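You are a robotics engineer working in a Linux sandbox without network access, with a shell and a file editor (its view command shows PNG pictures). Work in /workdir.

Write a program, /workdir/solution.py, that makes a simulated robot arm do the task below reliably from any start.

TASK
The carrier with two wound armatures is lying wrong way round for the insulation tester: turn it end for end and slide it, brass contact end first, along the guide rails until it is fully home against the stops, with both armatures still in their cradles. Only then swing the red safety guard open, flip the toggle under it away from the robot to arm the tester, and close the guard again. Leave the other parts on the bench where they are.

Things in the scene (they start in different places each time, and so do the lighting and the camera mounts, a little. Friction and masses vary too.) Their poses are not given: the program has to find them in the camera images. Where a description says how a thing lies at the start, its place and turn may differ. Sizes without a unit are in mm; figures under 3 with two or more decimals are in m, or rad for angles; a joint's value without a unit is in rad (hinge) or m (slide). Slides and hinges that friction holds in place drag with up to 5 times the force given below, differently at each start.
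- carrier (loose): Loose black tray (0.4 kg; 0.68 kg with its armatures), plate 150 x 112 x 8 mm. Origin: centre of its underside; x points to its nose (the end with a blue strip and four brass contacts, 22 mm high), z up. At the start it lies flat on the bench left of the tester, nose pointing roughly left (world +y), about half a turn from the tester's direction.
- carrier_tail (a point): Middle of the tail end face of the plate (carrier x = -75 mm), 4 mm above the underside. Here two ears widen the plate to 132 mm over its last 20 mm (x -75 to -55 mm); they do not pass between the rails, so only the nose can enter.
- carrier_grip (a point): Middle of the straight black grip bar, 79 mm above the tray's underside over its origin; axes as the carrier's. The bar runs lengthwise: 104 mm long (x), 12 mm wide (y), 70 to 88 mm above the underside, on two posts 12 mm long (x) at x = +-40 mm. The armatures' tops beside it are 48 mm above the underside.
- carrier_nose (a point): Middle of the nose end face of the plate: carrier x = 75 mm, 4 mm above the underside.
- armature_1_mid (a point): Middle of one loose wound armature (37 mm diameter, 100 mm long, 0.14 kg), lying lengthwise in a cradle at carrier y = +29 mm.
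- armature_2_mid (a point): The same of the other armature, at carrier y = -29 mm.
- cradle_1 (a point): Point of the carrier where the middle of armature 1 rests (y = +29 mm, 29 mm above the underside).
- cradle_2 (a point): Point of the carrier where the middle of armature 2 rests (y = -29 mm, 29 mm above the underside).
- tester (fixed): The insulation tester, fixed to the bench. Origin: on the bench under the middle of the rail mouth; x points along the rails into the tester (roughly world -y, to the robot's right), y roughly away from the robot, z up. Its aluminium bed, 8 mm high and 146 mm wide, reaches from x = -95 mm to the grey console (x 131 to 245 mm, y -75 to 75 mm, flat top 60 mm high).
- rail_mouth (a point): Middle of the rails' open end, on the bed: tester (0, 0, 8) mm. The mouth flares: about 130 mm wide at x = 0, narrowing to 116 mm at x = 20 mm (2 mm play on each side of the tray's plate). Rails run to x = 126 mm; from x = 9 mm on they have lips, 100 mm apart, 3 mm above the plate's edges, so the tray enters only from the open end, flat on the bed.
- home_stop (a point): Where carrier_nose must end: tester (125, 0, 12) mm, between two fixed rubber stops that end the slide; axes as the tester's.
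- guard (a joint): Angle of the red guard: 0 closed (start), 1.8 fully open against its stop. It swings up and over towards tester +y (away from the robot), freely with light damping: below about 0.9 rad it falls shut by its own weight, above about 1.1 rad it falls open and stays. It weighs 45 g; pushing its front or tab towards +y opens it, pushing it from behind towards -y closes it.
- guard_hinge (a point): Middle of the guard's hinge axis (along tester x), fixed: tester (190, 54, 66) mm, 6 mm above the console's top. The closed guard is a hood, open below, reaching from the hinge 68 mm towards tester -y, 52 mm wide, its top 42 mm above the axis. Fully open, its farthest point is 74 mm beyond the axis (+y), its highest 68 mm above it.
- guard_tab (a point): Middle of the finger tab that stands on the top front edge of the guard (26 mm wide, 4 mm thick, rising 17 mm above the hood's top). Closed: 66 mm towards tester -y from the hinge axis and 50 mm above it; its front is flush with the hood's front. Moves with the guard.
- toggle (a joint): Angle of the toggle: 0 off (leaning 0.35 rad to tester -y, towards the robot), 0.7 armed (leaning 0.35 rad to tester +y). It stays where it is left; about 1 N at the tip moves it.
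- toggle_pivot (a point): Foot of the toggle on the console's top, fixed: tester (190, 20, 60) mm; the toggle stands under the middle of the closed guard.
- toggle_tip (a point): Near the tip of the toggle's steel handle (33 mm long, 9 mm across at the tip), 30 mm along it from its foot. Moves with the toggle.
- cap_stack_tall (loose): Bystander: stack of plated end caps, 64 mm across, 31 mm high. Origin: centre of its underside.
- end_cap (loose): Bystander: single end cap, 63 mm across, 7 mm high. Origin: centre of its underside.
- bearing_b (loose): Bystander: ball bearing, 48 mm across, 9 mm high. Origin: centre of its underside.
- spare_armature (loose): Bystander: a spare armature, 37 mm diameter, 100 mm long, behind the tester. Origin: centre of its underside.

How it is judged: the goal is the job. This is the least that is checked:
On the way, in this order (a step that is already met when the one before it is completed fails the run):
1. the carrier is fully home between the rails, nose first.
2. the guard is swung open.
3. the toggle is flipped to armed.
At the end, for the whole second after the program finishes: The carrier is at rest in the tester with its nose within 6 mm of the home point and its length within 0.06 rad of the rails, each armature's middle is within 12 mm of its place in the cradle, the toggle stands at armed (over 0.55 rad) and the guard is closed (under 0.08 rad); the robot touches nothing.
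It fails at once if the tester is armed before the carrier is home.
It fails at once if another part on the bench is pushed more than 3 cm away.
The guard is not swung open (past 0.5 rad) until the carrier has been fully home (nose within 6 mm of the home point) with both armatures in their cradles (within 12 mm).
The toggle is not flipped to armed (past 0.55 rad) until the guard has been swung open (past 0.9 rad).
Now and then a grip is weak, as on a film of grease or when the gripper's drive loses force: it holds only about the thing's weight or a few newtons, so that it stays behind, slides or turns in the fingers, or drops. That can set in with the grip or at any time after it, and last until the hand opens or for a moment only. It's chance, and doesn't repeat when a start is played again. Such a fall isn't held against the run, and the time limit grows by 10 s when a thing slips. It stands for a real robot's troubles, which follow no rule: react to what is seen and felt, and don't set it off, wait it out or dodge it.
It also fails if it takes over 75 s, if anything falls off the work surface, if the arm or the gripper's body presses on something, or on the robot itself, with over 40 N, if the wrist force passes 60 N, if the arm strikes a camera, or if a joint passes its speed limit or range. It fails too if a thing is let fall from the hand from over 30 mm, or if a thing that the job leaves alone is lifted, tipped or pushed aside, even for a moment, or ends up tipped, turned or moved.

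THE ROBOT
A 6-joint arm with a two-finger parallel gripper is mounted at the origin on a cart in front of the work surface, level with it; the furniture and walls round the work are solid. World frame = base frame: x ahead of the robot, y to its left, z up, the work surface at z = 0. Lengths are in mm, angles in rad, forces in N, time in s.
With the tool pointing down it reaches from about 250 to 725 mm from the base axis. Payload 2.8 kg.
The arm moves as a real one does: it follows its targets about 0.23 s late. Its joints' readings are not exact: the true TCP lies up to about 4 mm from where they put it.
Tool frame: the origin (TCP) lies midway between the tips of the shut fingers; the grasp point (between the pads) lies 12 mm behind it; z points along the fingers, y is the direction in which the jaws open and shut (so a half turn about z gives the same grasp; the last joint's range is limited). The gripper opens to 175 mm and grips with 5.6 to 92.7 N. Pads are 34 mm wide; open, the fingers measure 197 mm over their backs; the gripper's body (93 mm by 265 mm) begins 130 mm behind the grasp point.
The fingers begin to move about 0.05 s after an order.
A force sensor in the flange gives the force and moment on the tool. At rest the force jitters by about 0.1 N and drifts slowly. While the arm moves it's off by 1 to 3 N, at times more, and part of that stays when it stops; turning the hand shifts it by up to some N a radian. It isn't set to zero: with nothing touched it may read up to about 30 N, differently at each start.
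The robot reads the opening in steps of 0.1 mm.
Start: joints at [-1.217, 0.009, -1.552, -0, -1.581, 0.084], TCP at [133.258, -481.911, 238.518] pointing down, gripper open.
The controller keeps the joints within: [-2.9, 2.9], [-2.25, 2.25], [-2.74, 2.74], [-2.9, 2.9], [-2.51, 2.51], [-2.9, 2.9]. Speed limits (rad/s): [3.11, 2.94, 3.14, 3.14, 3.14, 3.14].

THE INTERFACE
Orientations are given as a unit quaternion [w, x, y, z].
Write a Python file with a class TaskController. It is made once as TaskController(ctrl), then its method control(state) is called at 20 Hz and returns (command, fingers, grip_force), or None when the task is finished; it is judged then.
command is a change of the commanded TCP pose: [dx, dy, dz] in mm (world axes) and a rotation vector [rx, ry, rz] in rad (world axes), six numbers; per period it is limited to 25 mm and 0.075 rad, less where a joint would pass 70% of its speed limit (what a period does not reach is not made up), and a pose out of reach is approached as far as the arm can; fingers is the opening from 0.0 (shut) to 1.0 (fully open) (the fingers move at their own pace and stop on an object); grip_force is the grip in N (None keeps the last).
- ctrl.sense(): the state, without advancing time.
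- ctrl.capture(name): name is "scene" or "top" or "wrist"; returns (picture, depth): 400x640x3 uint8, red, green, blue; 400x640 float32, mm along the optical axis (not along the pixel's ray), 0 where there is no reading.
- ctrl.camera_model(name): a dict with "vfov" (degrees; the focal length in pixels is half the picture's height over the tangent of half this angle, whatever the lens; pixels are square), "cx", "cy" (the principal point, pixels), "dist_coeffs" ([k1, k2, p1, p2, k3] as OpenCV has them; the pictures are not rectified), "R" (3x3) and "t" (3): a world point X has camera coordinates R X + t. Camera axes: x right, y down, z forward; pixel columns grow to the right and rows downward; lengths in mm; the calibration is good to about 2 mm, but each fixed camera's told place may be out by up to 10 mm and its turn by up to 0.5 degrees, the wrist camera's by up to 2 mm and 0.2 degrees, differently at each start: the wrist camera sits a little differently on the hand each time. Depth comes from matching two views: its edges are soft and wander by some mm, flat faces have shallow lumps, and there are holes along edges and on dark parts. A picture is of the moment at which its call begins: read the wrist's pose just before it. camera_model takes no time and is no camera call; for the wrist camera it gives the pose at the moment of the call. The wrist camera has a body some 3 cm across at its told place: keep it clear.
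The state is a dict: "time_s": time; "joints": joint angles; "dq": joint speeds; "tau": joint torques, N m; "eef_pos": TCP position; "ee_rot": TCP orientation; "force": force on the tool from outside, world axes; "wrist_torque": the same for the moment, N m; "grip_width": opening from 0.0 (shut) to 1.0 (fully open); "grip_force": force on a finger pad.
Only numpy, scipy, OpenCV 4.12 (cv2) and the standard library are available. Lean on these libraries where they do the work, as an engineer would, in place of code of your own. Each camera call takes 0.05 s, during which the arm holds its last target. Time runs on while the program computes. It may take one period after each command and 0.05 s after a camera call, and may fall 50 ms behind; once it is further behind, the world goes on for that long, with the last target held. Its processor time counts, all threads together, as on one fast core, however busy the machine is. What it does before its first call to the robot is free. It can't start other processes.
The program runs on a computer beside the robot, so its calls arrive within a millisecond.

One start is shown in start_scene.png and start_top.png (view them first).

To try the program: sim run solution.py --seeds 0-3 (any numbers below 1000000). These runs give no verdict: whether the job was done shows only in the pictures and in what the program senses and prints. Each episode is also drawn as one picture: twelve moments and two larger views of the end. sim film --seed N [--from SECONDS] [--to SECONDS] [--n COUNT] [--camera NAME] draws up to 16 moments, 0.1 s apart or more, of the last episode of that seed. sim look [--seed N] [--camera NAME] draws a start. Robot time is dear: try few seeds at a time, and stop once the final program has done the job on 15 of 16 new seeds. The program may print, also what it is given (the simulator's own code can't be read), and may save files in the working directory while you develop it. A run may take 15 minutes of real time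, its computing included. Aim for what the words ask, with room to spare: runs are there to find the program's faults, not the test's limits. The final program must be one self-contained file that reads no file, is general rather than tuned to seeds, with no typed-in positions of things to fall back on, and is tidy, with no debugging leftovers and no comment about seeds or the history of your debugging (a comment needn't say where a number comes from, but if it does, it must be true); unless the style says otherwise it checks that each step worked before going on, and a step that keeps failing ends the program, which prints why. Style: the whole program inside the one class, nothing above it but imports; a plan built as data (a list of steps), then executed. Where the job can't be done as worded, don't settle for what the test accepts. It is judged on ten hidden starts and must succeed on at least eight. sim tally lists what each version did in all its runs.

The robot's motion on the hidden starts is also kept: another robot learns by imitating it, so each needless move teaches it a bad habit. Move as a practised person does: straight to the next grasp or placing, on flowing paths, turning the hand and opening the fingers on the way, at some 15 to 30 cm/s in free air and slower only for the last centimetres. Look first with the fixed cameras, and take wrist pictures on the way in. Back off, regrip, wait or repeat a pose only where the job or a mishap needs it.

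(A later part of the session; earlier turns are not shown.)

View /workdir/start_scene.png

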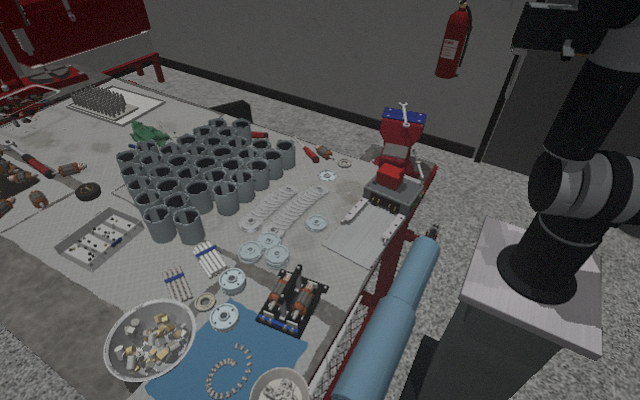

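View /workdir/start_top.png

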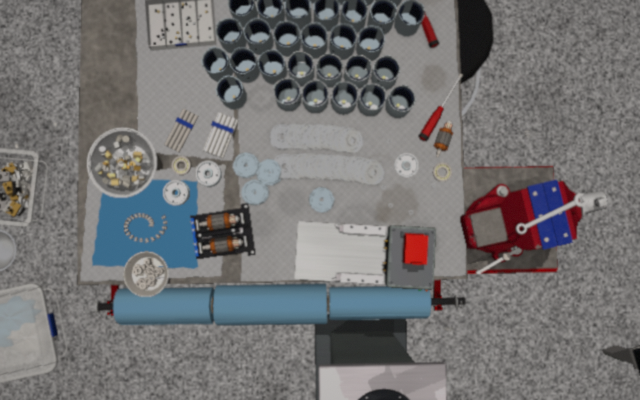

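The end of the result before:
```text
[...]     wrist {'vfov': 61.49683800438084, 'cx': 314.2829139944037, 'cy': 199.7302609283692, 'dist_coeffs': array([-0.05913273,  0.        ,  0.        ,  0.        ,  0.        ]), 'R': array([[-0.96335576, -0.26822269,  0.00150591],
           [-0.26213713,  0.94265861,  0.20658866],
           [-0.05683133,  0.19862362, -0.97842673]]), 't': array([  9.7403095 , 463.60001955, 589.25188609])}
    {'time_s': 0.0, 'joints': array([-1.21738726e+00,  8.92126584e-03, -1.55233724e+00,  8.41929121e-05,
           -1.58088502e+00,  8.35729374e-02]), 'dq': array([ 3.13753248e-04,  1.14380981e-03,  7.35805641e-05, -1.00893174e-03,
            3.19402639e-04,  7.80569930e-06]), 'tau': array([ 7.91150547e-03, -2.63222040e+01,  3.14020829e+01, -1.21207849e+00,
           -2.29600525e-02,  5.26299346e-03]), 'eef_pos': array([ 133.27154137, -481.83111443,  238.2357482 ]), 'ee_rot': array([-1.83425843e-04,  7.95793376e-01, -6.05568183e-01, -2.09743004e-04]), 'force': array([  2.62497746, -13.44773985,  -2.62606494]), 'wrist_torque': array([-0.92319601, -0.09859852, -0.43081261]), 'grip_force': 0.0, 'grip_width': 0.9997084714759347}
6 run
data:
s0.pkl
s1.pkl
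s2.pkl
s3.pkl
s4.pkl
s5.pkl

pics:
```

```bash
cd /workdir; cat > util.py <<'E'
import numpy as np, pickle, cv2
from scipy.spatial.transform import Rotation as Rot
def K(m):
    f=200/np.tan(np.radians(m['vfov'])/2); return np.array([[f,0,m['cx']],[0,f,m['cy']],[0,0,1]])
def cloud(m,d):
    u,v=np.meshgrid(np.arange(640.),np.arange(400.))
    n=cv2.undistortPoints(np.stack([u,v],-1).reshape(-1,1,2),K(m),m['dist_coeffs']).reshape(400,640,2)
    P=np.concatenate([n,np.ones((400,640,1))],-1)*d[...,None]
    return (P-m['t'])@m['R']
def proj(m,X):
    return cv2.projectPoints(np.asarray(X,float).reshape(-1,3),cv2.Rodrigues(m['R'])[0],m['t'],K(m),m['dist_coeffs'])[0].reshape(-1,2)
def hm(z,d,lo=-10,hi=110):
    c=cv2.applyColorMap(np.clip((z-lo)/(hi-lo)*255,0,255).astype(np.uint8),cv2.COLORMAP_TURBO); c[d==0]=0; return c
E
cat > v.py <<'E'
from util import *
rows=[]
for k in range(6):
    d=pickle.load(open(f'data/s{k}.pkl','rb')); m,im,de=d['top']
    P=cloud(m,de)
    a=im[170:310,150:480,::-1]; b=hm(P[...,2],de)[170:310,150:480]
    rows.append(cv2.resize(np.hstack([a,b]),None,fx=2.5,fy=2.5,interpolation=cv2.INTER_CUBIC))
cv2.imwrite('a.png',np.vstack(rows[:3]));cv2.imwrite('b.png',np.vstack(rows[3:]))
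m,im,de=d['wrist']; st=d['st']
R=Rot.from_quat(st['ee_rot'],scalar_first=True).as_matrix()
print(R, R.T@(-m['R'].T@m['t']-st['eef_pos']), m['R']@R)
for n in ('top','scene'): m=d[n][0]; print(-m['R'].T@m['t'])
cv2.imwrite('c.png',np.vstack([np.hstack([d[n][1][...,::-1],hm(cloud(d[n][0],d[n][2])[...,2],d[n][2])]) for n in ('wrist','scene')]))
E
python3 v.py
```

View /workdir/a.png

View /workdir/b.png

View /workdir/c.png

```text
[[ 2.66546408e-01 -9.63822082e-01 -7.49665556e-05]
 [-9.63821911e-01 -2.66546406e-01  5.80556827e-04]
 [-5.79535555e-04 -8.24909281e-05 -9.99999829e-01]] [  75.25558951  -11.44448066 -242.56855056] [[ 0.00173901  0.99999722 -0.00158941]
 [-0.97854646  0.00137425 -0.20602171]
 [-0.20601895  0.00191359  0.97854613]]
[ 466.37472162  154.5368786  1393.8633202 ]
[228.16301175 757.45195187 744.09734998]
```

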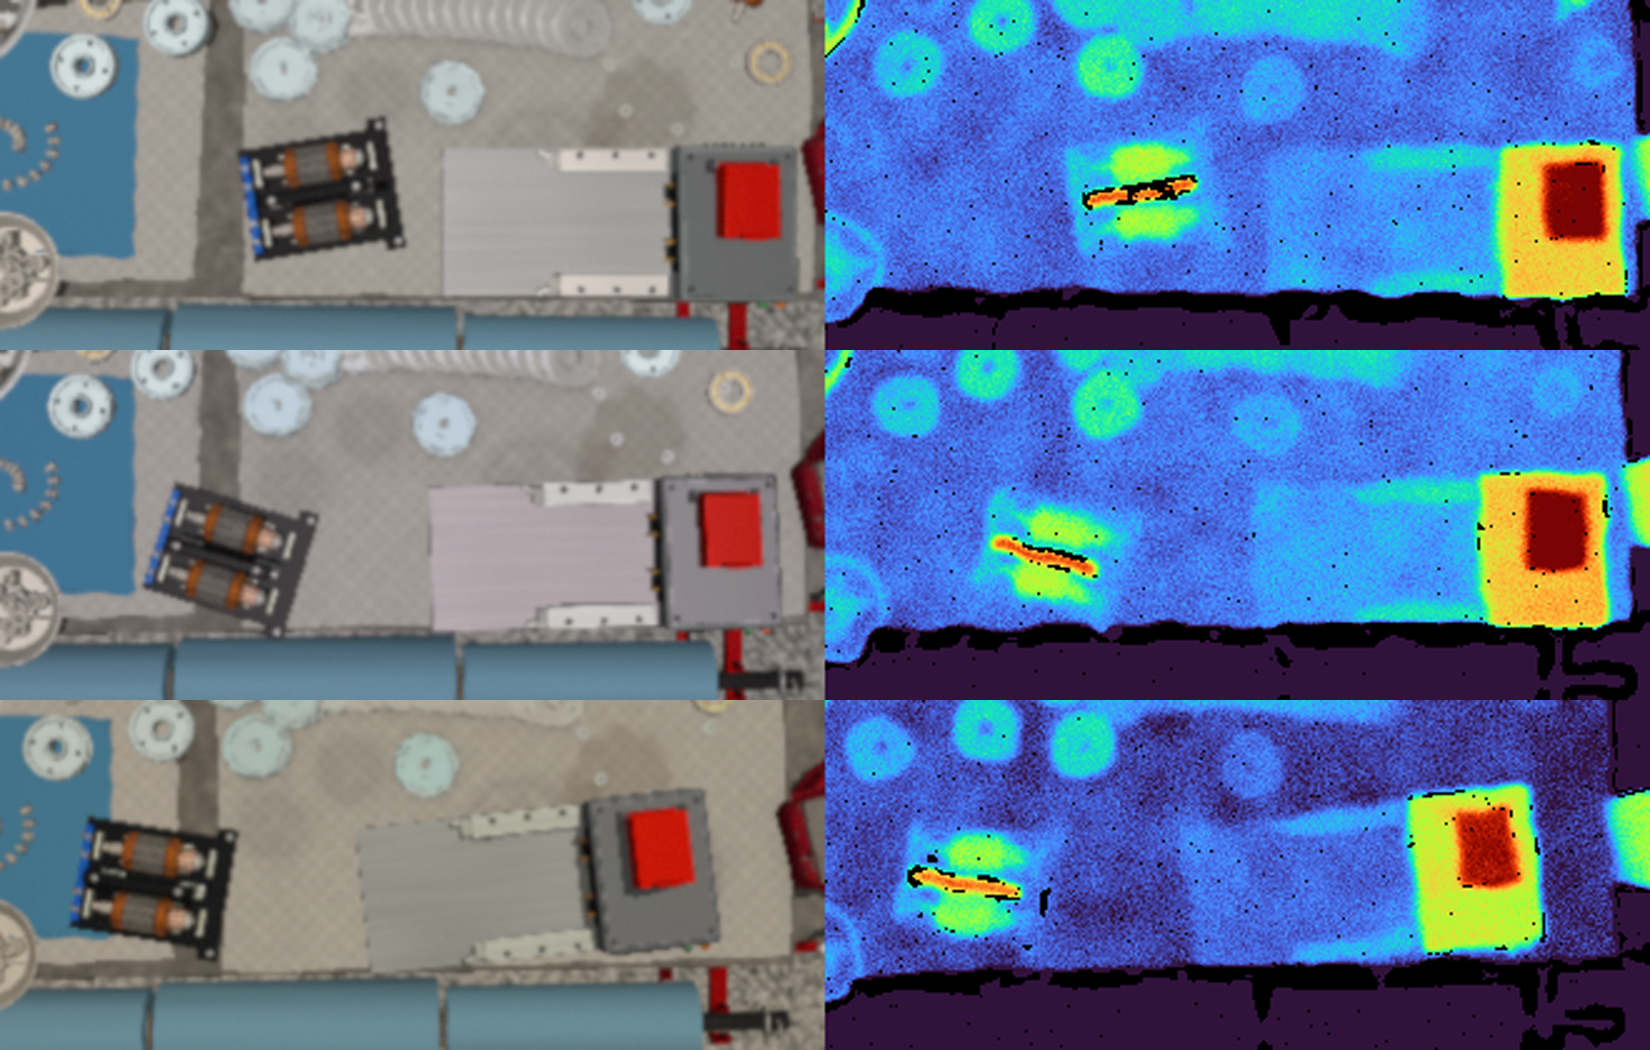

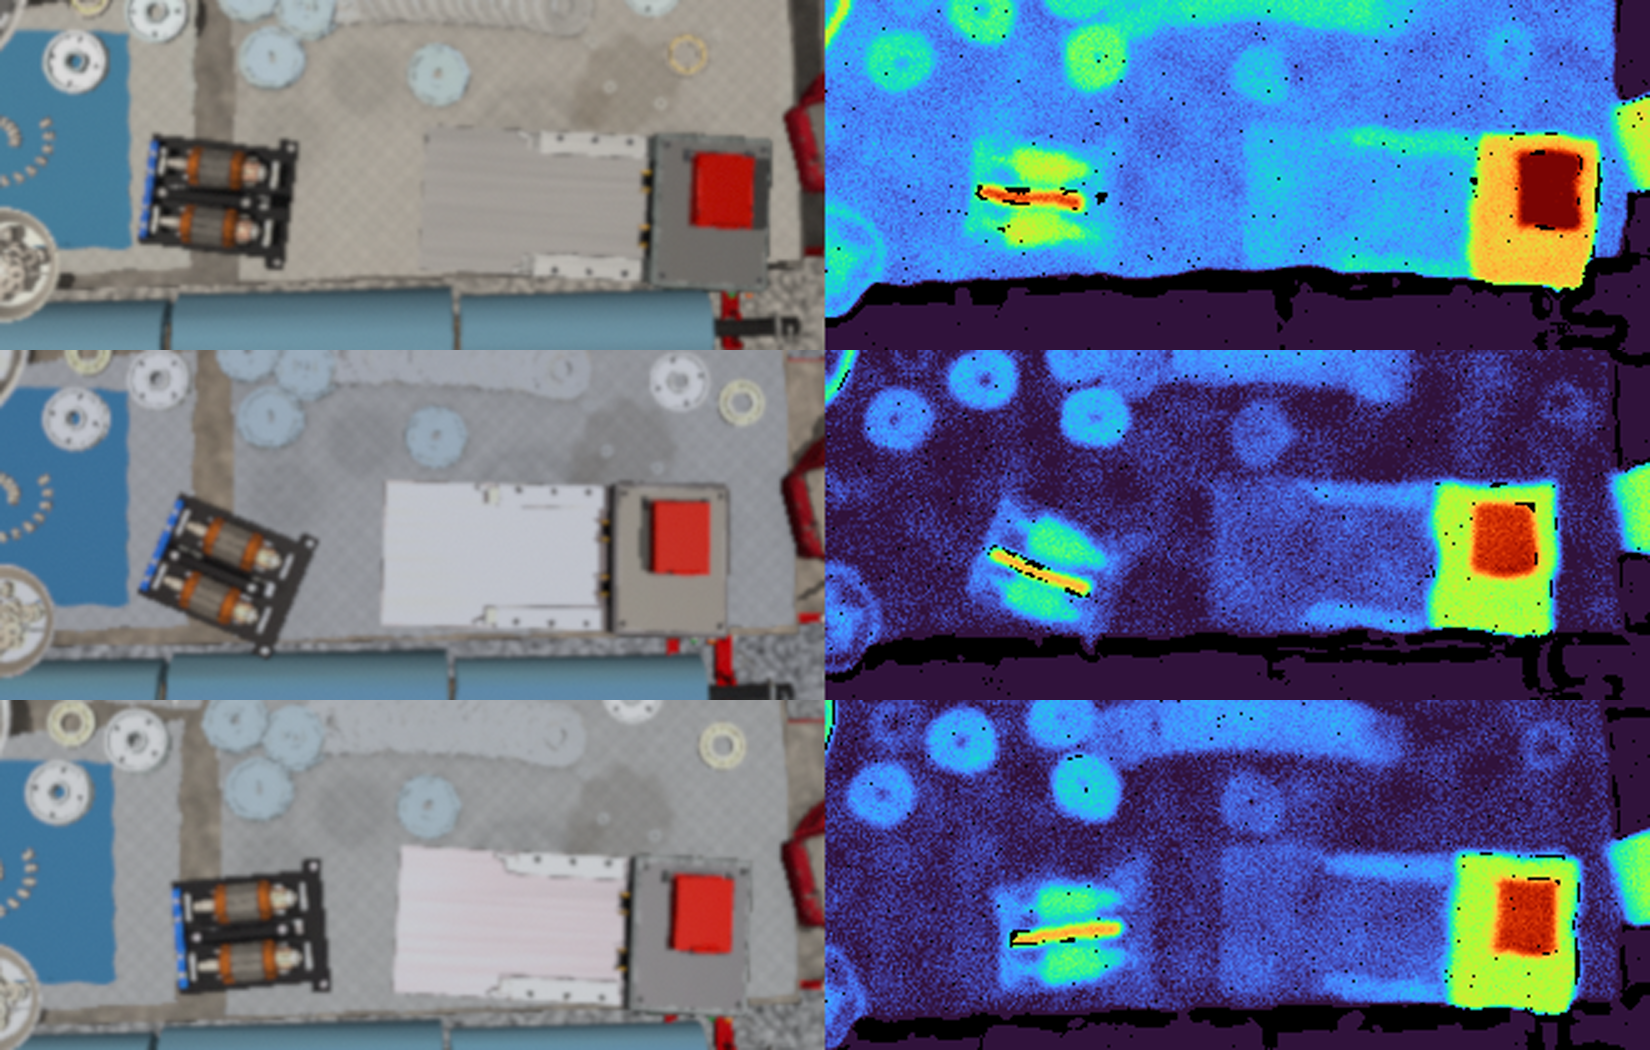

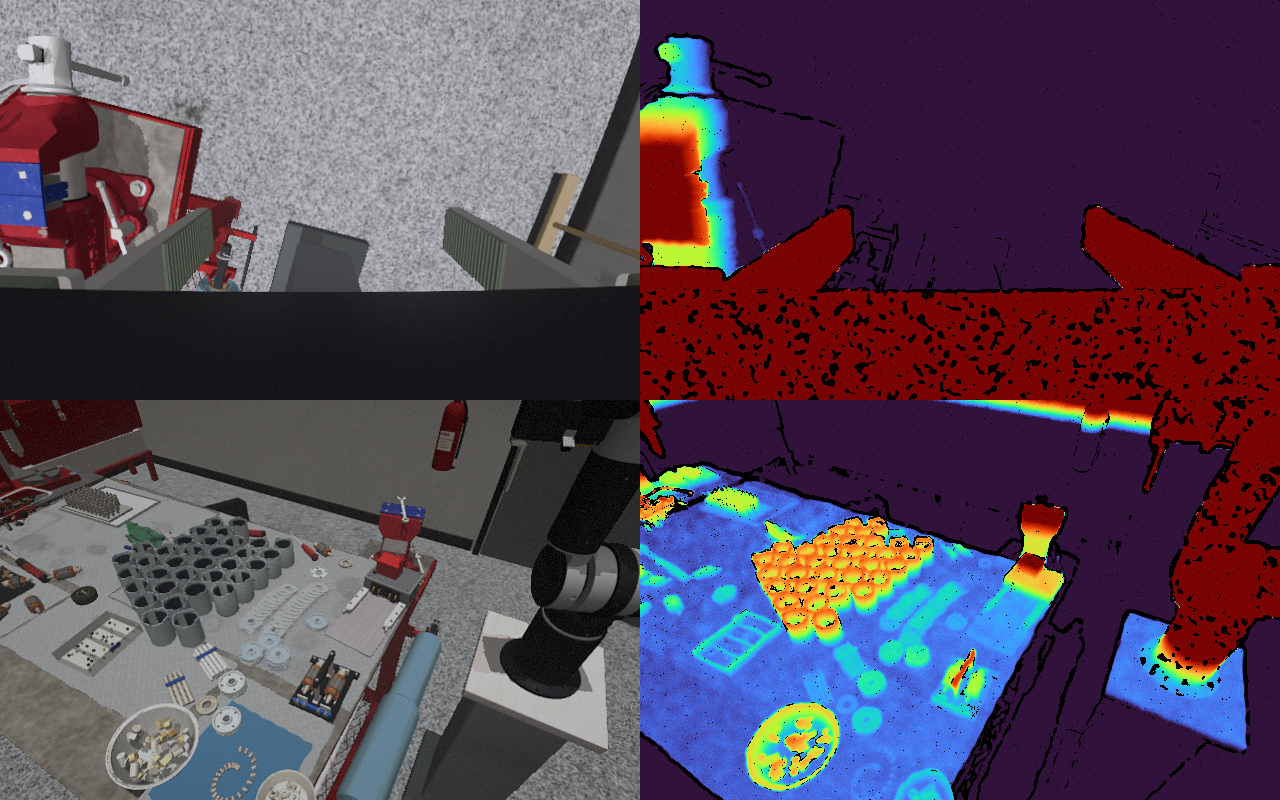

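```bash
cd /workdir; cat > v2.py <<'E'
from util import *
from scipy import ndimage as ndi
for k in range(6):
    d=pickle.load(open(f'data/s{k}.pkl','rb')); m,im,de=d['top']
    P=cloud(m,de); ok=(de>0)&(abs(P[...,2])<25)&(P[...,0]>250)
    Q=P[ok][::7]; A=np.c_[Q[:,:2],np.ones(len(Q))]; w=np.ones(len(Q),bool)
    for th in (10,6,4,3,3,3):
        c=np.linalg.lstsq(A[w],Q[w,2],rcond=None)[0]; w=abs(A@c-Q[:,2])<th
    H=P[...,2]-P[...,:2]@c[:2]-c[2]; H[de==0]=0
    print(k,np.round(c,4))
    L,n=ndi.label(H>22)
    for i in range(1,n+1):
        q=P[L==i]
        if len(q)>100 and q[:,0].mean()<600 and q[:,0].mean()>250:
            r=cv2.minAreaRect(q[:,:2].astype(np.float32)); print('   ',len(q),np.round(r[0]),np.round(r[1]),round(r[2],1),np.round(np.percentile(H[L==i],[50,95])))
E
python3 v2.py
```

```text
0 [-4.1000e-03 -2.0000e-03  9.8046e+00]
    415 [595. 313.] [58. 57.] 14.4 [28. 34.]
    5714 [ 508. -362.] [154. 311.] 17.7 [105. 122.]
    3061 [ 446. -129.] [129. 153.] 89.8 [ 59. 107.]
    523 [497. 285.] [ 51. 105.] 24.8 [40. 74.]
    465 [452. 270.] [48. 90.] 0.0 [35. 70.]
1 [-3.80000e-03 -8.60000e-03  1.23413e+01]
    399 [589. 299.] [57. 63.] 36.7 [26. 31.]
    5606 [ 515. -377.] [155. 326.] 10.2 [103. 121.]
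    3121 [ 438. -130.] [132. 155.] 88.4 [ 59. 107.]
    422 [462. 340.] [96. 38.] 77.5 [35. 44.]
    667 [422. 365.] [117.  56.] 73.1 [43. 79.]
2 [-0.0044  0.0042  1.2868]
    444 [583. 323.] [57. 59.] 90.0 [27. 32.]
    5874 [ 506. -376.] [155. 370.] 6.5 [104. 122.]
    3200 [451. -58.] [163. 128.] 4.2 [ 58. 106.]
    1199 [447. 433.] [104. 101.] 86.1 [41. 77.]
3 [1.80000e-03 1.50000e-03 1.01763e+01]
    5513 [ 514. -367.] [154. 323.] 16.4 [105. 123.]
    445 [596. 313.] [62. 57.] 4.8 [28. 33.]
    2934 [ 431. -114.] [130. 152.] 85.5 [ 60. 107.]
    1139 [458. 378.] [112.  96.] 89.2 [38. 75.]
4 [-3.4000e-03 -3.4000e-03 -3.6992e+00]
    340 [589. 312.] [58. 56.] 88.9 [25. 30.]
    5548 [ 513. -369.] [161. 326.] 1.4 [105. 121.]
    2884 [439. -83.] [131. 155.] 86.8 [ 58. 104.]
    1112 [439. 369.] [114.  97.] 62.3 [38. 75.]
5 [-0.0063 -0.0014 -1.3926]
    5805 [ 497. -368.] [154. 332.] 13.1 [105. 123.]
    415 [584. 312.] [60. 57.] 72.1 [27. 33.]
    3112 [426. -97.] [129. 152.] 83.7 [ 58. 104.]
    1149 [439. 332.] [105.  97.] 83.5 [39. 75.]
```

```bash
cd /workdir; mkdir -p d2; cat > cap2.py <<'E'
import numpy as np, pickle, os
from scipy.spatial.transform import Rotation as Rot
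from scipy.interpolate import CubicSpline
class TaskController:
    def __init__(s, ctrl):
        s.c=ctrl; s.g=s.run(); s.log=[]; s.shots=[]
    def shot(s,n):
        st=s.c.sense(); m=s.c.camera_model(n); s.shots.append((n,st,m)+tuple(s.c.capture(n)))
    def run(s):
        s.shot('top')
        st=s.st; cur=np.r_[st['eef_pos'],-1.301]
        W=np.array([cur,[380,-250,220,-.5],[400,0,170,.4],[430,200,150,1.3],[440,300,130,1.57]])
        T=[0,1.5,2.6,3.5,4.4]; sp=CubicSpline(T,W,bc_type='clamped'); t0=s.c.sense()['time_s']
        sh=[1.7,2.1,2.5,2.9,3.3,3.7,4.1,5.0]
        while sh:
            t=s.st['time_s']-t0
            if t>sh[0]: sh.pop(0); s.shot('wrist'); t+=.05
            p=sp(min(t+.05,T[-1])); d=p-cur; d[:3]*=min(1,25/max(np.linalg.norm(d[:3]),1e-9)); d[3]=np.clip(d[3],-.075,.075); cur=cur+d
            s.log.append((s.st,cur.copy()))
            yield np.r_[d[:3],0,0,d[3]],(1 if t<2 else .3),None
        s.shot('top')
        for goal,f in (([440,140,140,-1.57],.3),([430,-120,150,-1.57],0)):
            a=cur.copy()
            for i in range(1,61):
                u=i/60;u=u*u*(3-2*u); p=a+(goal-a)*u; d=p-cur; d[3]=np.clip(d[3],-.075,.075);cur=cur+d
                s.log.append((s.st,cur.copy()))
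                yield np.r_[d[:3],0,0,d[3]],f,None
            for i in range(12):
                s.log.append((s.st,cur.copy()))
                yield np.zeros(6),f,None
            s.shot('wrist'); s.shot('scene')
        pickle.dump((s.log,s.shots),open('d2/s%d.pkl'%len(os.listdir('d2')),'wb'))
    def control(s, st):
        s.st=st
        return next(s.g,None)
E
sim run cap2.py --seeds 2-4
cat > v3.py <<'E'
from util import *
import sys
log,shots=pickle.load(open(f'd2/s0.pkl','rb'))
W=[s for s in shots if s[0]=='wrist']
ims=[np.hstack([s[3][:300,:,::-1],hm(cloud(s[2],s[4])[...,2],s[4])[:300]]) for s in W]
cv2.imwrite('a.png',np.vstack(ims[:5]));cv2.imwrite('b.png',np.vstack(ims[5:]))
np.set_printoptions(precision=2,suppress=True,linewidth=200)
for st,c in log[::3]:
    R=Rot.from_quat(st['ee_rot'],scalar_first=True).as_matrix()
    print('%.2f'%st['time_s'],c,st['eef_pos'],'%.3f'%np.arctan2(R[1,0],R[0,0]),st['force'],st['wrist_torque'],'%.3f'%st['grip_width'],st['joints'][[0,5]])
E
python3 v3.py
```

View /workdir/a.png

View /workdir/b.png

```text
seed 2: ran (13.95 s)
  peaks (forces smoothed over 0.04 s; joint_speed as a share of its limit): {'wrist_N': 1.22, 'joint_speed': 0.44}
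seed 3: ran (13.95 s)
  peaks (forces smoothed over 0.04 s; joint_speed as a share of its limit): {'wrist_N': 1.22, 'joint_speed': 0.44}
seed 4: ran (13.95 s)
  peaks (forces smoothed over 0.04 s; joint_speed as a share of its limit): {'wrist_N': 1.22, 'joint_speed': 0.44}
seed 2 drawn, picture: /workdir/pics/film_9_2.png
seed 3 drawn, picture: /workdir/pics/film_9_3.png
seed 4 drawn, picture: /workdir/pics/film_9_4.png
3 run
0.00 [ 133.28 -481.83  238.22   -1.3 ] [ 133.28 -481.83  238.22] -1.301 [ 5.39 -0.02  0.5 ] [-0.01 -0.07  0.05] 1.000 [-1.22  0.08]
0.20 [ 142.52 -475.83  238.2    -1.28] [ 133.28 -481.85  238.25] -1.301 [ 5.42 -0.29  0.53] [-0.01 -0.07  0.04] 1.000 [-1.22  0.08]
0.35 [ 159.87 -464.11  238.04   -1.24] [ 136.41 -480.78  238.8 ] -1.294 [ 4.33 -1.02  0.21] [-0.08 -0.    0.04] 1.000 [-1.21  0.08]
0.50 [ 184.03 -447.02  237.64   -1.18] [ 148.01 -472.89  238.72] -1.267 [ 3.8  -1.81  0.4 ] [-0.06  0.02  0.04] 1.000 [-1.18  0.08]
0.65 [ 213.14 -425.29  236.88   -1.1 ] [ 167.37 -459.35  238.47] -1.220 [ 4.48 -0.38  0.44] [-0.06 -0.01  0.03] 1.000 [-1.14  0.08]
0.80 [ 245.28 -399.66  235.63   -1.01] [ 192.5  -441.31  238.13] -1.156 [ 4.31 -0.17 -0.77] [-0.04 -0.03  0.04] 1.000 [-1.07  0.08]
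0.95 [ 278.58 -370.86  233.78   -0.91] [ 221.86 -418.7   237.34] -1.078 [ 4.65 -0.28  0.14] [-0.02 -0.04  0.04] 1.000 [-1.    0.08]
1.10 [ 311.14 -339.63  231.22   -0.8 ] [ 253.87 -392.49  235.99] -0.986 [5.04 0.03 0.13] [-0.05 -0.06  0.02] 1.000 [-0.91  0.08]
1.25 [ 341.08 -306.69  227.83   -0.69] [ 286.67 -363.4   233.99] -0.885 [ 4.13 -0.3   0.89] [-0.01 -0.06  0.03] 1.000 [-0.81  0.07]
1.40 [ 366.5  -272.78  223.48   -0.58] [ 318.29 -331.95  231.23] -0.776 [ 4.65 -0.42 -0.15] [-0.02 -0.08  0.01] 1.000 [-0.72  0.06]
1.55 [ 385.53 -238.63  218.07   -0.46] [ 346.79 -298.86  227.55] -0.664 [ 4.81 -1.26  0.18] [-0.   -0.09  0.02] 1.000 [-0.62  0.04]
1.70 [ 397.54 -204.66  211.65   -0.35] [ 370.34 -264.84  222.81] -0.550 [4.68 0.16 1.67] [-0.02 -0.11  0.03] 1.000 [-0.53  0.02]
1.90 [ 404.89 -159.55  202.06   -0.2 ] [ 391.54 -219.52  215.09] -0.401 [ 4.24  0.61 -0.91] [ 0.15 -0.15  0.03] 1.000 [-0.42 -0.02]
2.05 [ 405.78 -125.71  194.52   -0.08] [ 400.15 -187.44  208.69] -0.294 [ 2.71 -0.04  0.5 ] [-0.04 -0.1   0.01] 1.000 [-0.34 -0.05]
2.20 [403.57 -80.42 184.63   0.07] [ 404.43 -151.86  201.19] -0.176 [ 3.3   0.73 -0.06] [ 0.02 -0.06  0.01] 0.969 [-0.26 -0.09]
2.40 [401.24 -46.18 177.77   0.21] [ 405.   -108.67  191.91] -0.027 [ 2.83 -1.46  2.31] [-0.09 -0.06 -0.  ] 0.701 [-0.16 -0.14]
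2.55 [399.95 -11.61 171.76   0.35] [403.16 -73.04 184.32] 0.105 [ 1.73 -0.63  0.68] [-0.01 -0.04  0.  ] 0.485 [-0.08 -0.18]
2.75 [401.98  35.07 165.52   0.56] [400.83 -28.28 176.02] 0.279 [ 2.26 -1.53  0.29] [-0.11  0.01 -0.01] 0.306 [ 0.03 -0.25]
2.90 [406.18  70.1  161.97   0.72] [401.44   6.59 171.28] 0.427 [ 1.34 -0.68 -1.09] [-0.02 -0.01 -0.01] 0.300 [ 0.12 -0.31]
3.10 [413.91 115.91 158.08   0.94] [403.1   52.35 164.87] 0.635 [-0.3  -2.53 -0.42] [-0.1   0.05 -0.01] 0.300 [ 0.23 -0.4 ]
3.25 [420.34 148.94 155.32   1.09] [408.28  87.07 161.8 ] 0.795 [ 2.22 -1.96 -0.39] [-0.   -0.02 -0.02] 0.300 [ 0.31 -0.48]
3.45 [428.3  190.27 151.2    1.26] [416.12 132.95 157.8 ] 1.013 [ 1.13 -0.43  0.17] [ 0.12 -0.07  0.  ] 0.300 [ 0.4  -0.61]
3.60 [432.9  218.58 147.35   1.37] [421.81 163.28 155.2 ] 1.148 [ 0.95 -2.3   0.83] [-0.03 -0.03 -0.01] 0.300 [ 0.46 -0.69]
3.75 [436.1  243.87 142.98   1.45] [427.47 194.82 151.62] 1.276 [ 1.55 -1.85  0.44] [ 0.02 -0.04 -0.01] 0.300 [ 0.52 -0.76]
3.95 [438.63 271.58 137.2    1.52] [432.61 230.2  146.19] 1.401 [ 2.12 -2.95  0.37] [-0.05 -0.01 -0.01] 0.300 [ 0.57 -0.83]
4.10 [439.56 286.86 133.53   1.55] [436.45 253.87 141.87] 1.469 [ 2.07 -2.61  0.75] [ 0.02 -0.05 -0.02] 0.300 [ 0.61 -0.86]
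4.30 [439.98 298.47 130.44   1.57] [438.62 278.24 135.55] 1.529 [ 2.39 -2.84  0.53] [-0.01 -0.02 -0.02] 0.300 [ 0.65 -0.88]
4.45 [440.   300.   130.     1.57] [439.55 290.51 132.73] 1.553 [ 1.73 -2.73  0.74] [ 0.04 -0.04 -0.02] 0.300 [ 0.66 -0.89]
4.60 [440.   300.   130.     1.57] [439.74 297.08 130.89] 1.565 [ 2.16 -3.04  0.5 ] [ 0.02 -0.01 -0.02] 0.300 [ 0.67 -0.89]
4.75 [440.   300.   130.     1.57] [439.93 299.02 130.59] 1.568 [ 2.16 -3.11  0.49] [-0.01 -0.02 -0.02] 0.300 [ 0.68 -0.89]
4.90 [440.   300.   130.     1.57] [440.04 299.54 130.57] 1.569 [ 1.5  -3.1   0.42] [-0.03 -0.02 -0.03] 0.300 [ 0.68 -0.89]
5.05 [440.   300.   130.     1.57] [440.03 299.74 130.45] 1.570 [ 1.91 -2.99  0.18] [-0.03  0.01 -0.02] 0.300 [ 0.68 -0.89]
5.30 [440.   299.48 130.03   1.56] [439.95 299.9  130.3 ] 1.570 [ 1.68 -3.04  0.13] [-0.03 -0.02 -0.03] 0.300 [ 0.68 -0.89]
5.45 [440.   296.85 130.2    1.51] [439.96 299.92 130.3 ] 1.567 [ 2.18 -2.85  0.57] [-0.04 -0.02 -0.01] 0.300 [ 0.68 -0.89]
5.60 [440.   292.23 130.49   1.42] [439.96 299.91 130.3 ] 1.542 [ 2.1  -3.22  0.39] [-0.03 -0.02 -0.02] 0.300 [ 0.68 -0.86]
5.75 [440.   285.84 130.89   1.29] [439.57 297.62 130.05] 1.481 [ 2.37 -2.08  0.75] [-0.   -0.   -0.01] 0.300 [ 0.67 -0.81]
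5.90 [440.   277.93 131.38   1.14] [439.54 292.66 130.36] 1.383 [ 0.9  -1.48  0.18] [-0.01 -0.03 -0.02] 0.300 [ 0.67 -0.72]
6.05 [440.   268.75 131.95   0.96] [439.62 285.99 130.82] 1.253 [ 1.44 -2.09  0.83] [ 0.01 -0.03 -0.01] 0.300 [ 0.66 -0.6 ]
6.20 [440.   258.52 132.59   0.76] [439.73 277.9  131.38] 1.093 [ 1.48 -2.24  0.47] [-0.02 -0.02 -0.02] 0.300 [ 0.64 -0.45]
6.35 [440.   247.49 133.28   0.54] [439.89 268.6  131.97] 0.910 [ 1.48  0.21 -0.6 ] [ 0.01 -0.01 -0.01] 0.300 [ 0.63 -0.28]
6.50 [440.   235.91 134.01   0.31] [440.17 258.34 132.68] 0.707 [ 1.53 -0.42  0.38] [ 0.   -0.02 -0.  ] 0.300 [ 0.61 -0.09]
6.65 [440.   224.   134.75   0.09] [440.53 247.43 133.43] 0.490 [ 2.29  0.67 -0.25] [ 0.   -0.03  0.01] 0.300 [0.59 0.1 ]
6.80 [440.   212.01 135.5   -0.14] [440.97 236.04 134.2 ] 0.268 [ 2.46 -0.17 -0.37] [ 0.02 -0.02  0.  ] 0.300 [0.57 0.31]
6.95 [440.   200.19 136.24  -0.36] [441.49 224.38 134.98] 0.043 [ 2.49  0.97 -0.38] [ 0.02 -0.01  0.01] 0.300 [0.55 0.51]
7.10 [440.   188.76 136.95  -0.59] [442.03 212.71 135.76] -0.181 [ 3.84  1.17 -0.01] [ 0.01 -0.03  0.  ] 0.300 [0.53 0.72]
7.25 [440.   177.97 137.63  -0.81] [442.06 200.92 136.51] -0.407 [4.   0.79 0.03] [ 0.   -0.02  0.02] 0.300 [0.51 0.92]
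7.40 [440.   168.07 138.25  -1.02] [442.16 189.63 137.26] -0.632 [ 3.86  0.83 -0.51] [ 0.02 -0.02  0.02] 0.300 [0.49 1.12]
7.55 [440.   159.28 138.8   -1.19] [442.18 179.03 137.92] -0.851 [ 4.94  0.41 -0.66] [-0.01 -0.05  0.03] 0.300 [0.47 1.32]
7.70 [440.   151.85 139.26  -1.34] [442.27 169.38 138.56] -1.045 [ 4.71 -0.06  0.1 ] [ 0.   -0.04  0.04] 0.300 [0.45 1.5 ]
7.85 [440.   146.03 139.62  -1.45] [442.3  160.88 139.08] -1.212 [ 4.94 -0.73  0.54] [ 0.01 -0.07  0.04] 0.300 [0.44 1.65]
8.00 [440.   142.04 139.87  -1.53] [442.36 153.81 139.55] -1.350 [4.96 0.06 0.36] [-0.02 -0.05  0.04] 0.300 [0.42 1.77]
8.15 [440.   140.13 139.99  -1.57] [442.37 148.41 139.89] -1.456 [ 5.64 -0.35  0.16] [-0.02 -0.06  0.04] 0.300 [0.41 1.87]
8.30 [440.   140.   140.    -1.57] [442.37 144.89 140.1 ] -1.523 [ 5.4  -0.07  0.88] [-0.   -0.08  0.05] 0.300 [0.41 1.93]
8.45 [440.   140.   140.    -1.57] [441.27 142.38 140.11] -1.555 [ 5.64 -0.39  0.08] [-0.02 -0.06  0.04] 0.300 [0.4  1.96]
8.60 [440.   140.   140.    -1.57] [440.58 141.   140.23] -1.565 [ 5.84 -0.13  0.11] [-0.   -0.06  0.04] 0.300 [0.4  1.97]
8.75 [440.   140.   140.    -1.57] [440.29 140.37 140.3 ] -1.569 [ 5.94 -0.15  0.04] [ 0.   -0.05  0.03] 0.300 [0.4  1.97]
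9.00 [439.97 139.15 140.03  -1.57] [440.07 140.05 140.32] -1.570 [ 6.26 -0.18 -0.14] [ 0.01 -0.07  0.05] 0.300 [0.4  1.97]
9.15 [439.8  134.88 140.2   -1.57] [440.   139.74 140.28] -1.570 [ 5.79 -0.16  0.08] [ 0.05 -0.07  0.05] 0.143 [0.4  1.97]
9.30 [439.51 127.37 140.49  -1.57] [439.86 137.59 140.33] -1.570 [5.48 0.21 0.63] [ 0.03 -0.07  0.04] 0.009 [0.39 1.96]
9.45 [439.11 116.99 140.89  -1.57] [439.67 132.41 140.55] -1.570 [ 5.5  -0.53  0.62] [ 0.02 -0.06  0.04] 0.002 [0.38 1.95]
9.60 [438.62 104.14 141.38  -1.57] [439.4  124.16 140.93] -1.570 [ 5.39 -0.24  0.61] [ 0.02 -0.06  0.06] 0.002 [0.37 1.94]
9.75 [438.05  89.21 141.95  -1.57] [439.04 113.2  141.37] -1.570 [6.36 0.01 0.8 ] [ 0.01 -0.08  0.05] 0.002 [0.34 1.91]
9.90 [437.41  72.59 142.59  -1.57] [438.55  99.9  141.87] -1.570 [ 5.74 -0.38  0.85] [ 0.02 -0.06  0.05] 0.002 [0.32 1.89]
10.05 [436.72  54.67 143.28  -1.57] [438.02  84.63 142.46] -1.570 [ 5.74  0.4  -0.36] [ 0.03 -0.07  0.03] 0.002 [0.28 1.85]
10.20 [435.99  35.85 144.01  -1.57] [437.4   67.81 143.11] -1.570 [ 5.34 -0.22  0.48] [ 0.02 -0.07  0.05] 0.002 [0.25 1.82]
10.35 [435.25  16.5  144.75  -1.57] [436.74  49.75 143.81] -1.570 [ 5.3  -0.29 -0.02] [ 0.02 -0.06  0.06] 0.002 [0.21 1.78]
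10.50 [434.5   -2.98 145.5   -1.57] [436.06  30.89 144.54] -1.570 [ 4.96 -0.14  1.18] [ 0.   -0.07  0.05] 0.002 [0.17 1.74]
10.65 [433.76 -22.2  146.24  -1.57] [435.35  11.62 145.27] -1.570 [ 4.8  -0.16 -0.95] [ 0.   -0.06  0.04] 0.002 [0.12 1.69]
10.80 [433.05 -40.77 146.95  -1.57] [434.58  -7.69 145.97] -1.570 [5.35 0.13 0.34] [-0.02 -0.07  0.06] 0.002 [0.08 1.65]
10.95 [432.37 -58.3  147.63  -1.57] [433.31 -26.66 146.21] -1.570 [ 5.8   0.15 -0.28] [-0.01 -0.1   0.05] 0.002 [0.03 1.6 ]
11.10 [431.75 -74.39 148.25  -1.57] [431.83 -44.83 146.78] -1.570 [ 5.8  -0.27 -0.18] [-0.02 -0.05  0.05] 0.002 [-0.01  1.56]
11.25 [431.2  -88.67 148.8   -1.57] [432.22 -61.93 148.73] -1.570 [5.16 0.25 0.28] [-0.01 -0.06  0.04] 0.002 [-0.05  1.52]
11.40 [ 430.74 -100.74  149.26   -1.57] [431.69 -77.47 148.92] -1.570 [ 5.87 -0.1  -0.41] [-0.02 -0.07  0.04] 0.002 [-0.08  1.49]
11.55 [ 430.38 -110.21  149.62   -1.57] [431.15 -91.15 149.2 ] -1.570 [ 5.62 -0.54  0.27] [-0.02 -0.05  0.04] 0.002 [-0.11  1.46]
11.70 [ 430.13 -116.69  149.87   -1.57] [ 430.73 -102.5   149.6 ] -1.570 [ 5.63 -0.63  0.35] [-0.02 -0.06  0.06] 0.002 [-0.14  1.43]
11.85 [ 430.01 -119.79  149.99   -1.57] [ 430.36 -111.14  149.89] -1.570 [ 5.87 -0.47 -0.33] [-0.02 -0.08  0.04] 0.002 [-0.16  1.41]
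12.00 [ 430.   -120.    150.     -1.57] [ 430.12 -116.85  150.15] -1.570 [ 6.16 -0.2   0.19] [-0.03 -0.07  0.05] 0.002 [-0.17  1.4 ]
12.15 [ 430.   -120.    150.     -1.57] [ 430.01 -119.21  150.26] -1.570 [ 5.66 -0.46  0.34] [-0.01 -0.08  0.05] 0.002 [-0.18  1.39]
12.30 [ 430.   -120.    150.     -1.57] [ 429.99 -119.76  150.3 ] -1.570 [ 5.63 -0.23  0.12] [ 0.   -0.07  0.05] 0.002 [-0.18  1.39]
12.45 [ 430.   -120.    150.     -1.57] [ 430.   -119.94  150.32] -1.570 [ 5.72 -0.54  0.26] [ 0.   -0.07  0.06] 0.002 [-0.18  1.39]
```

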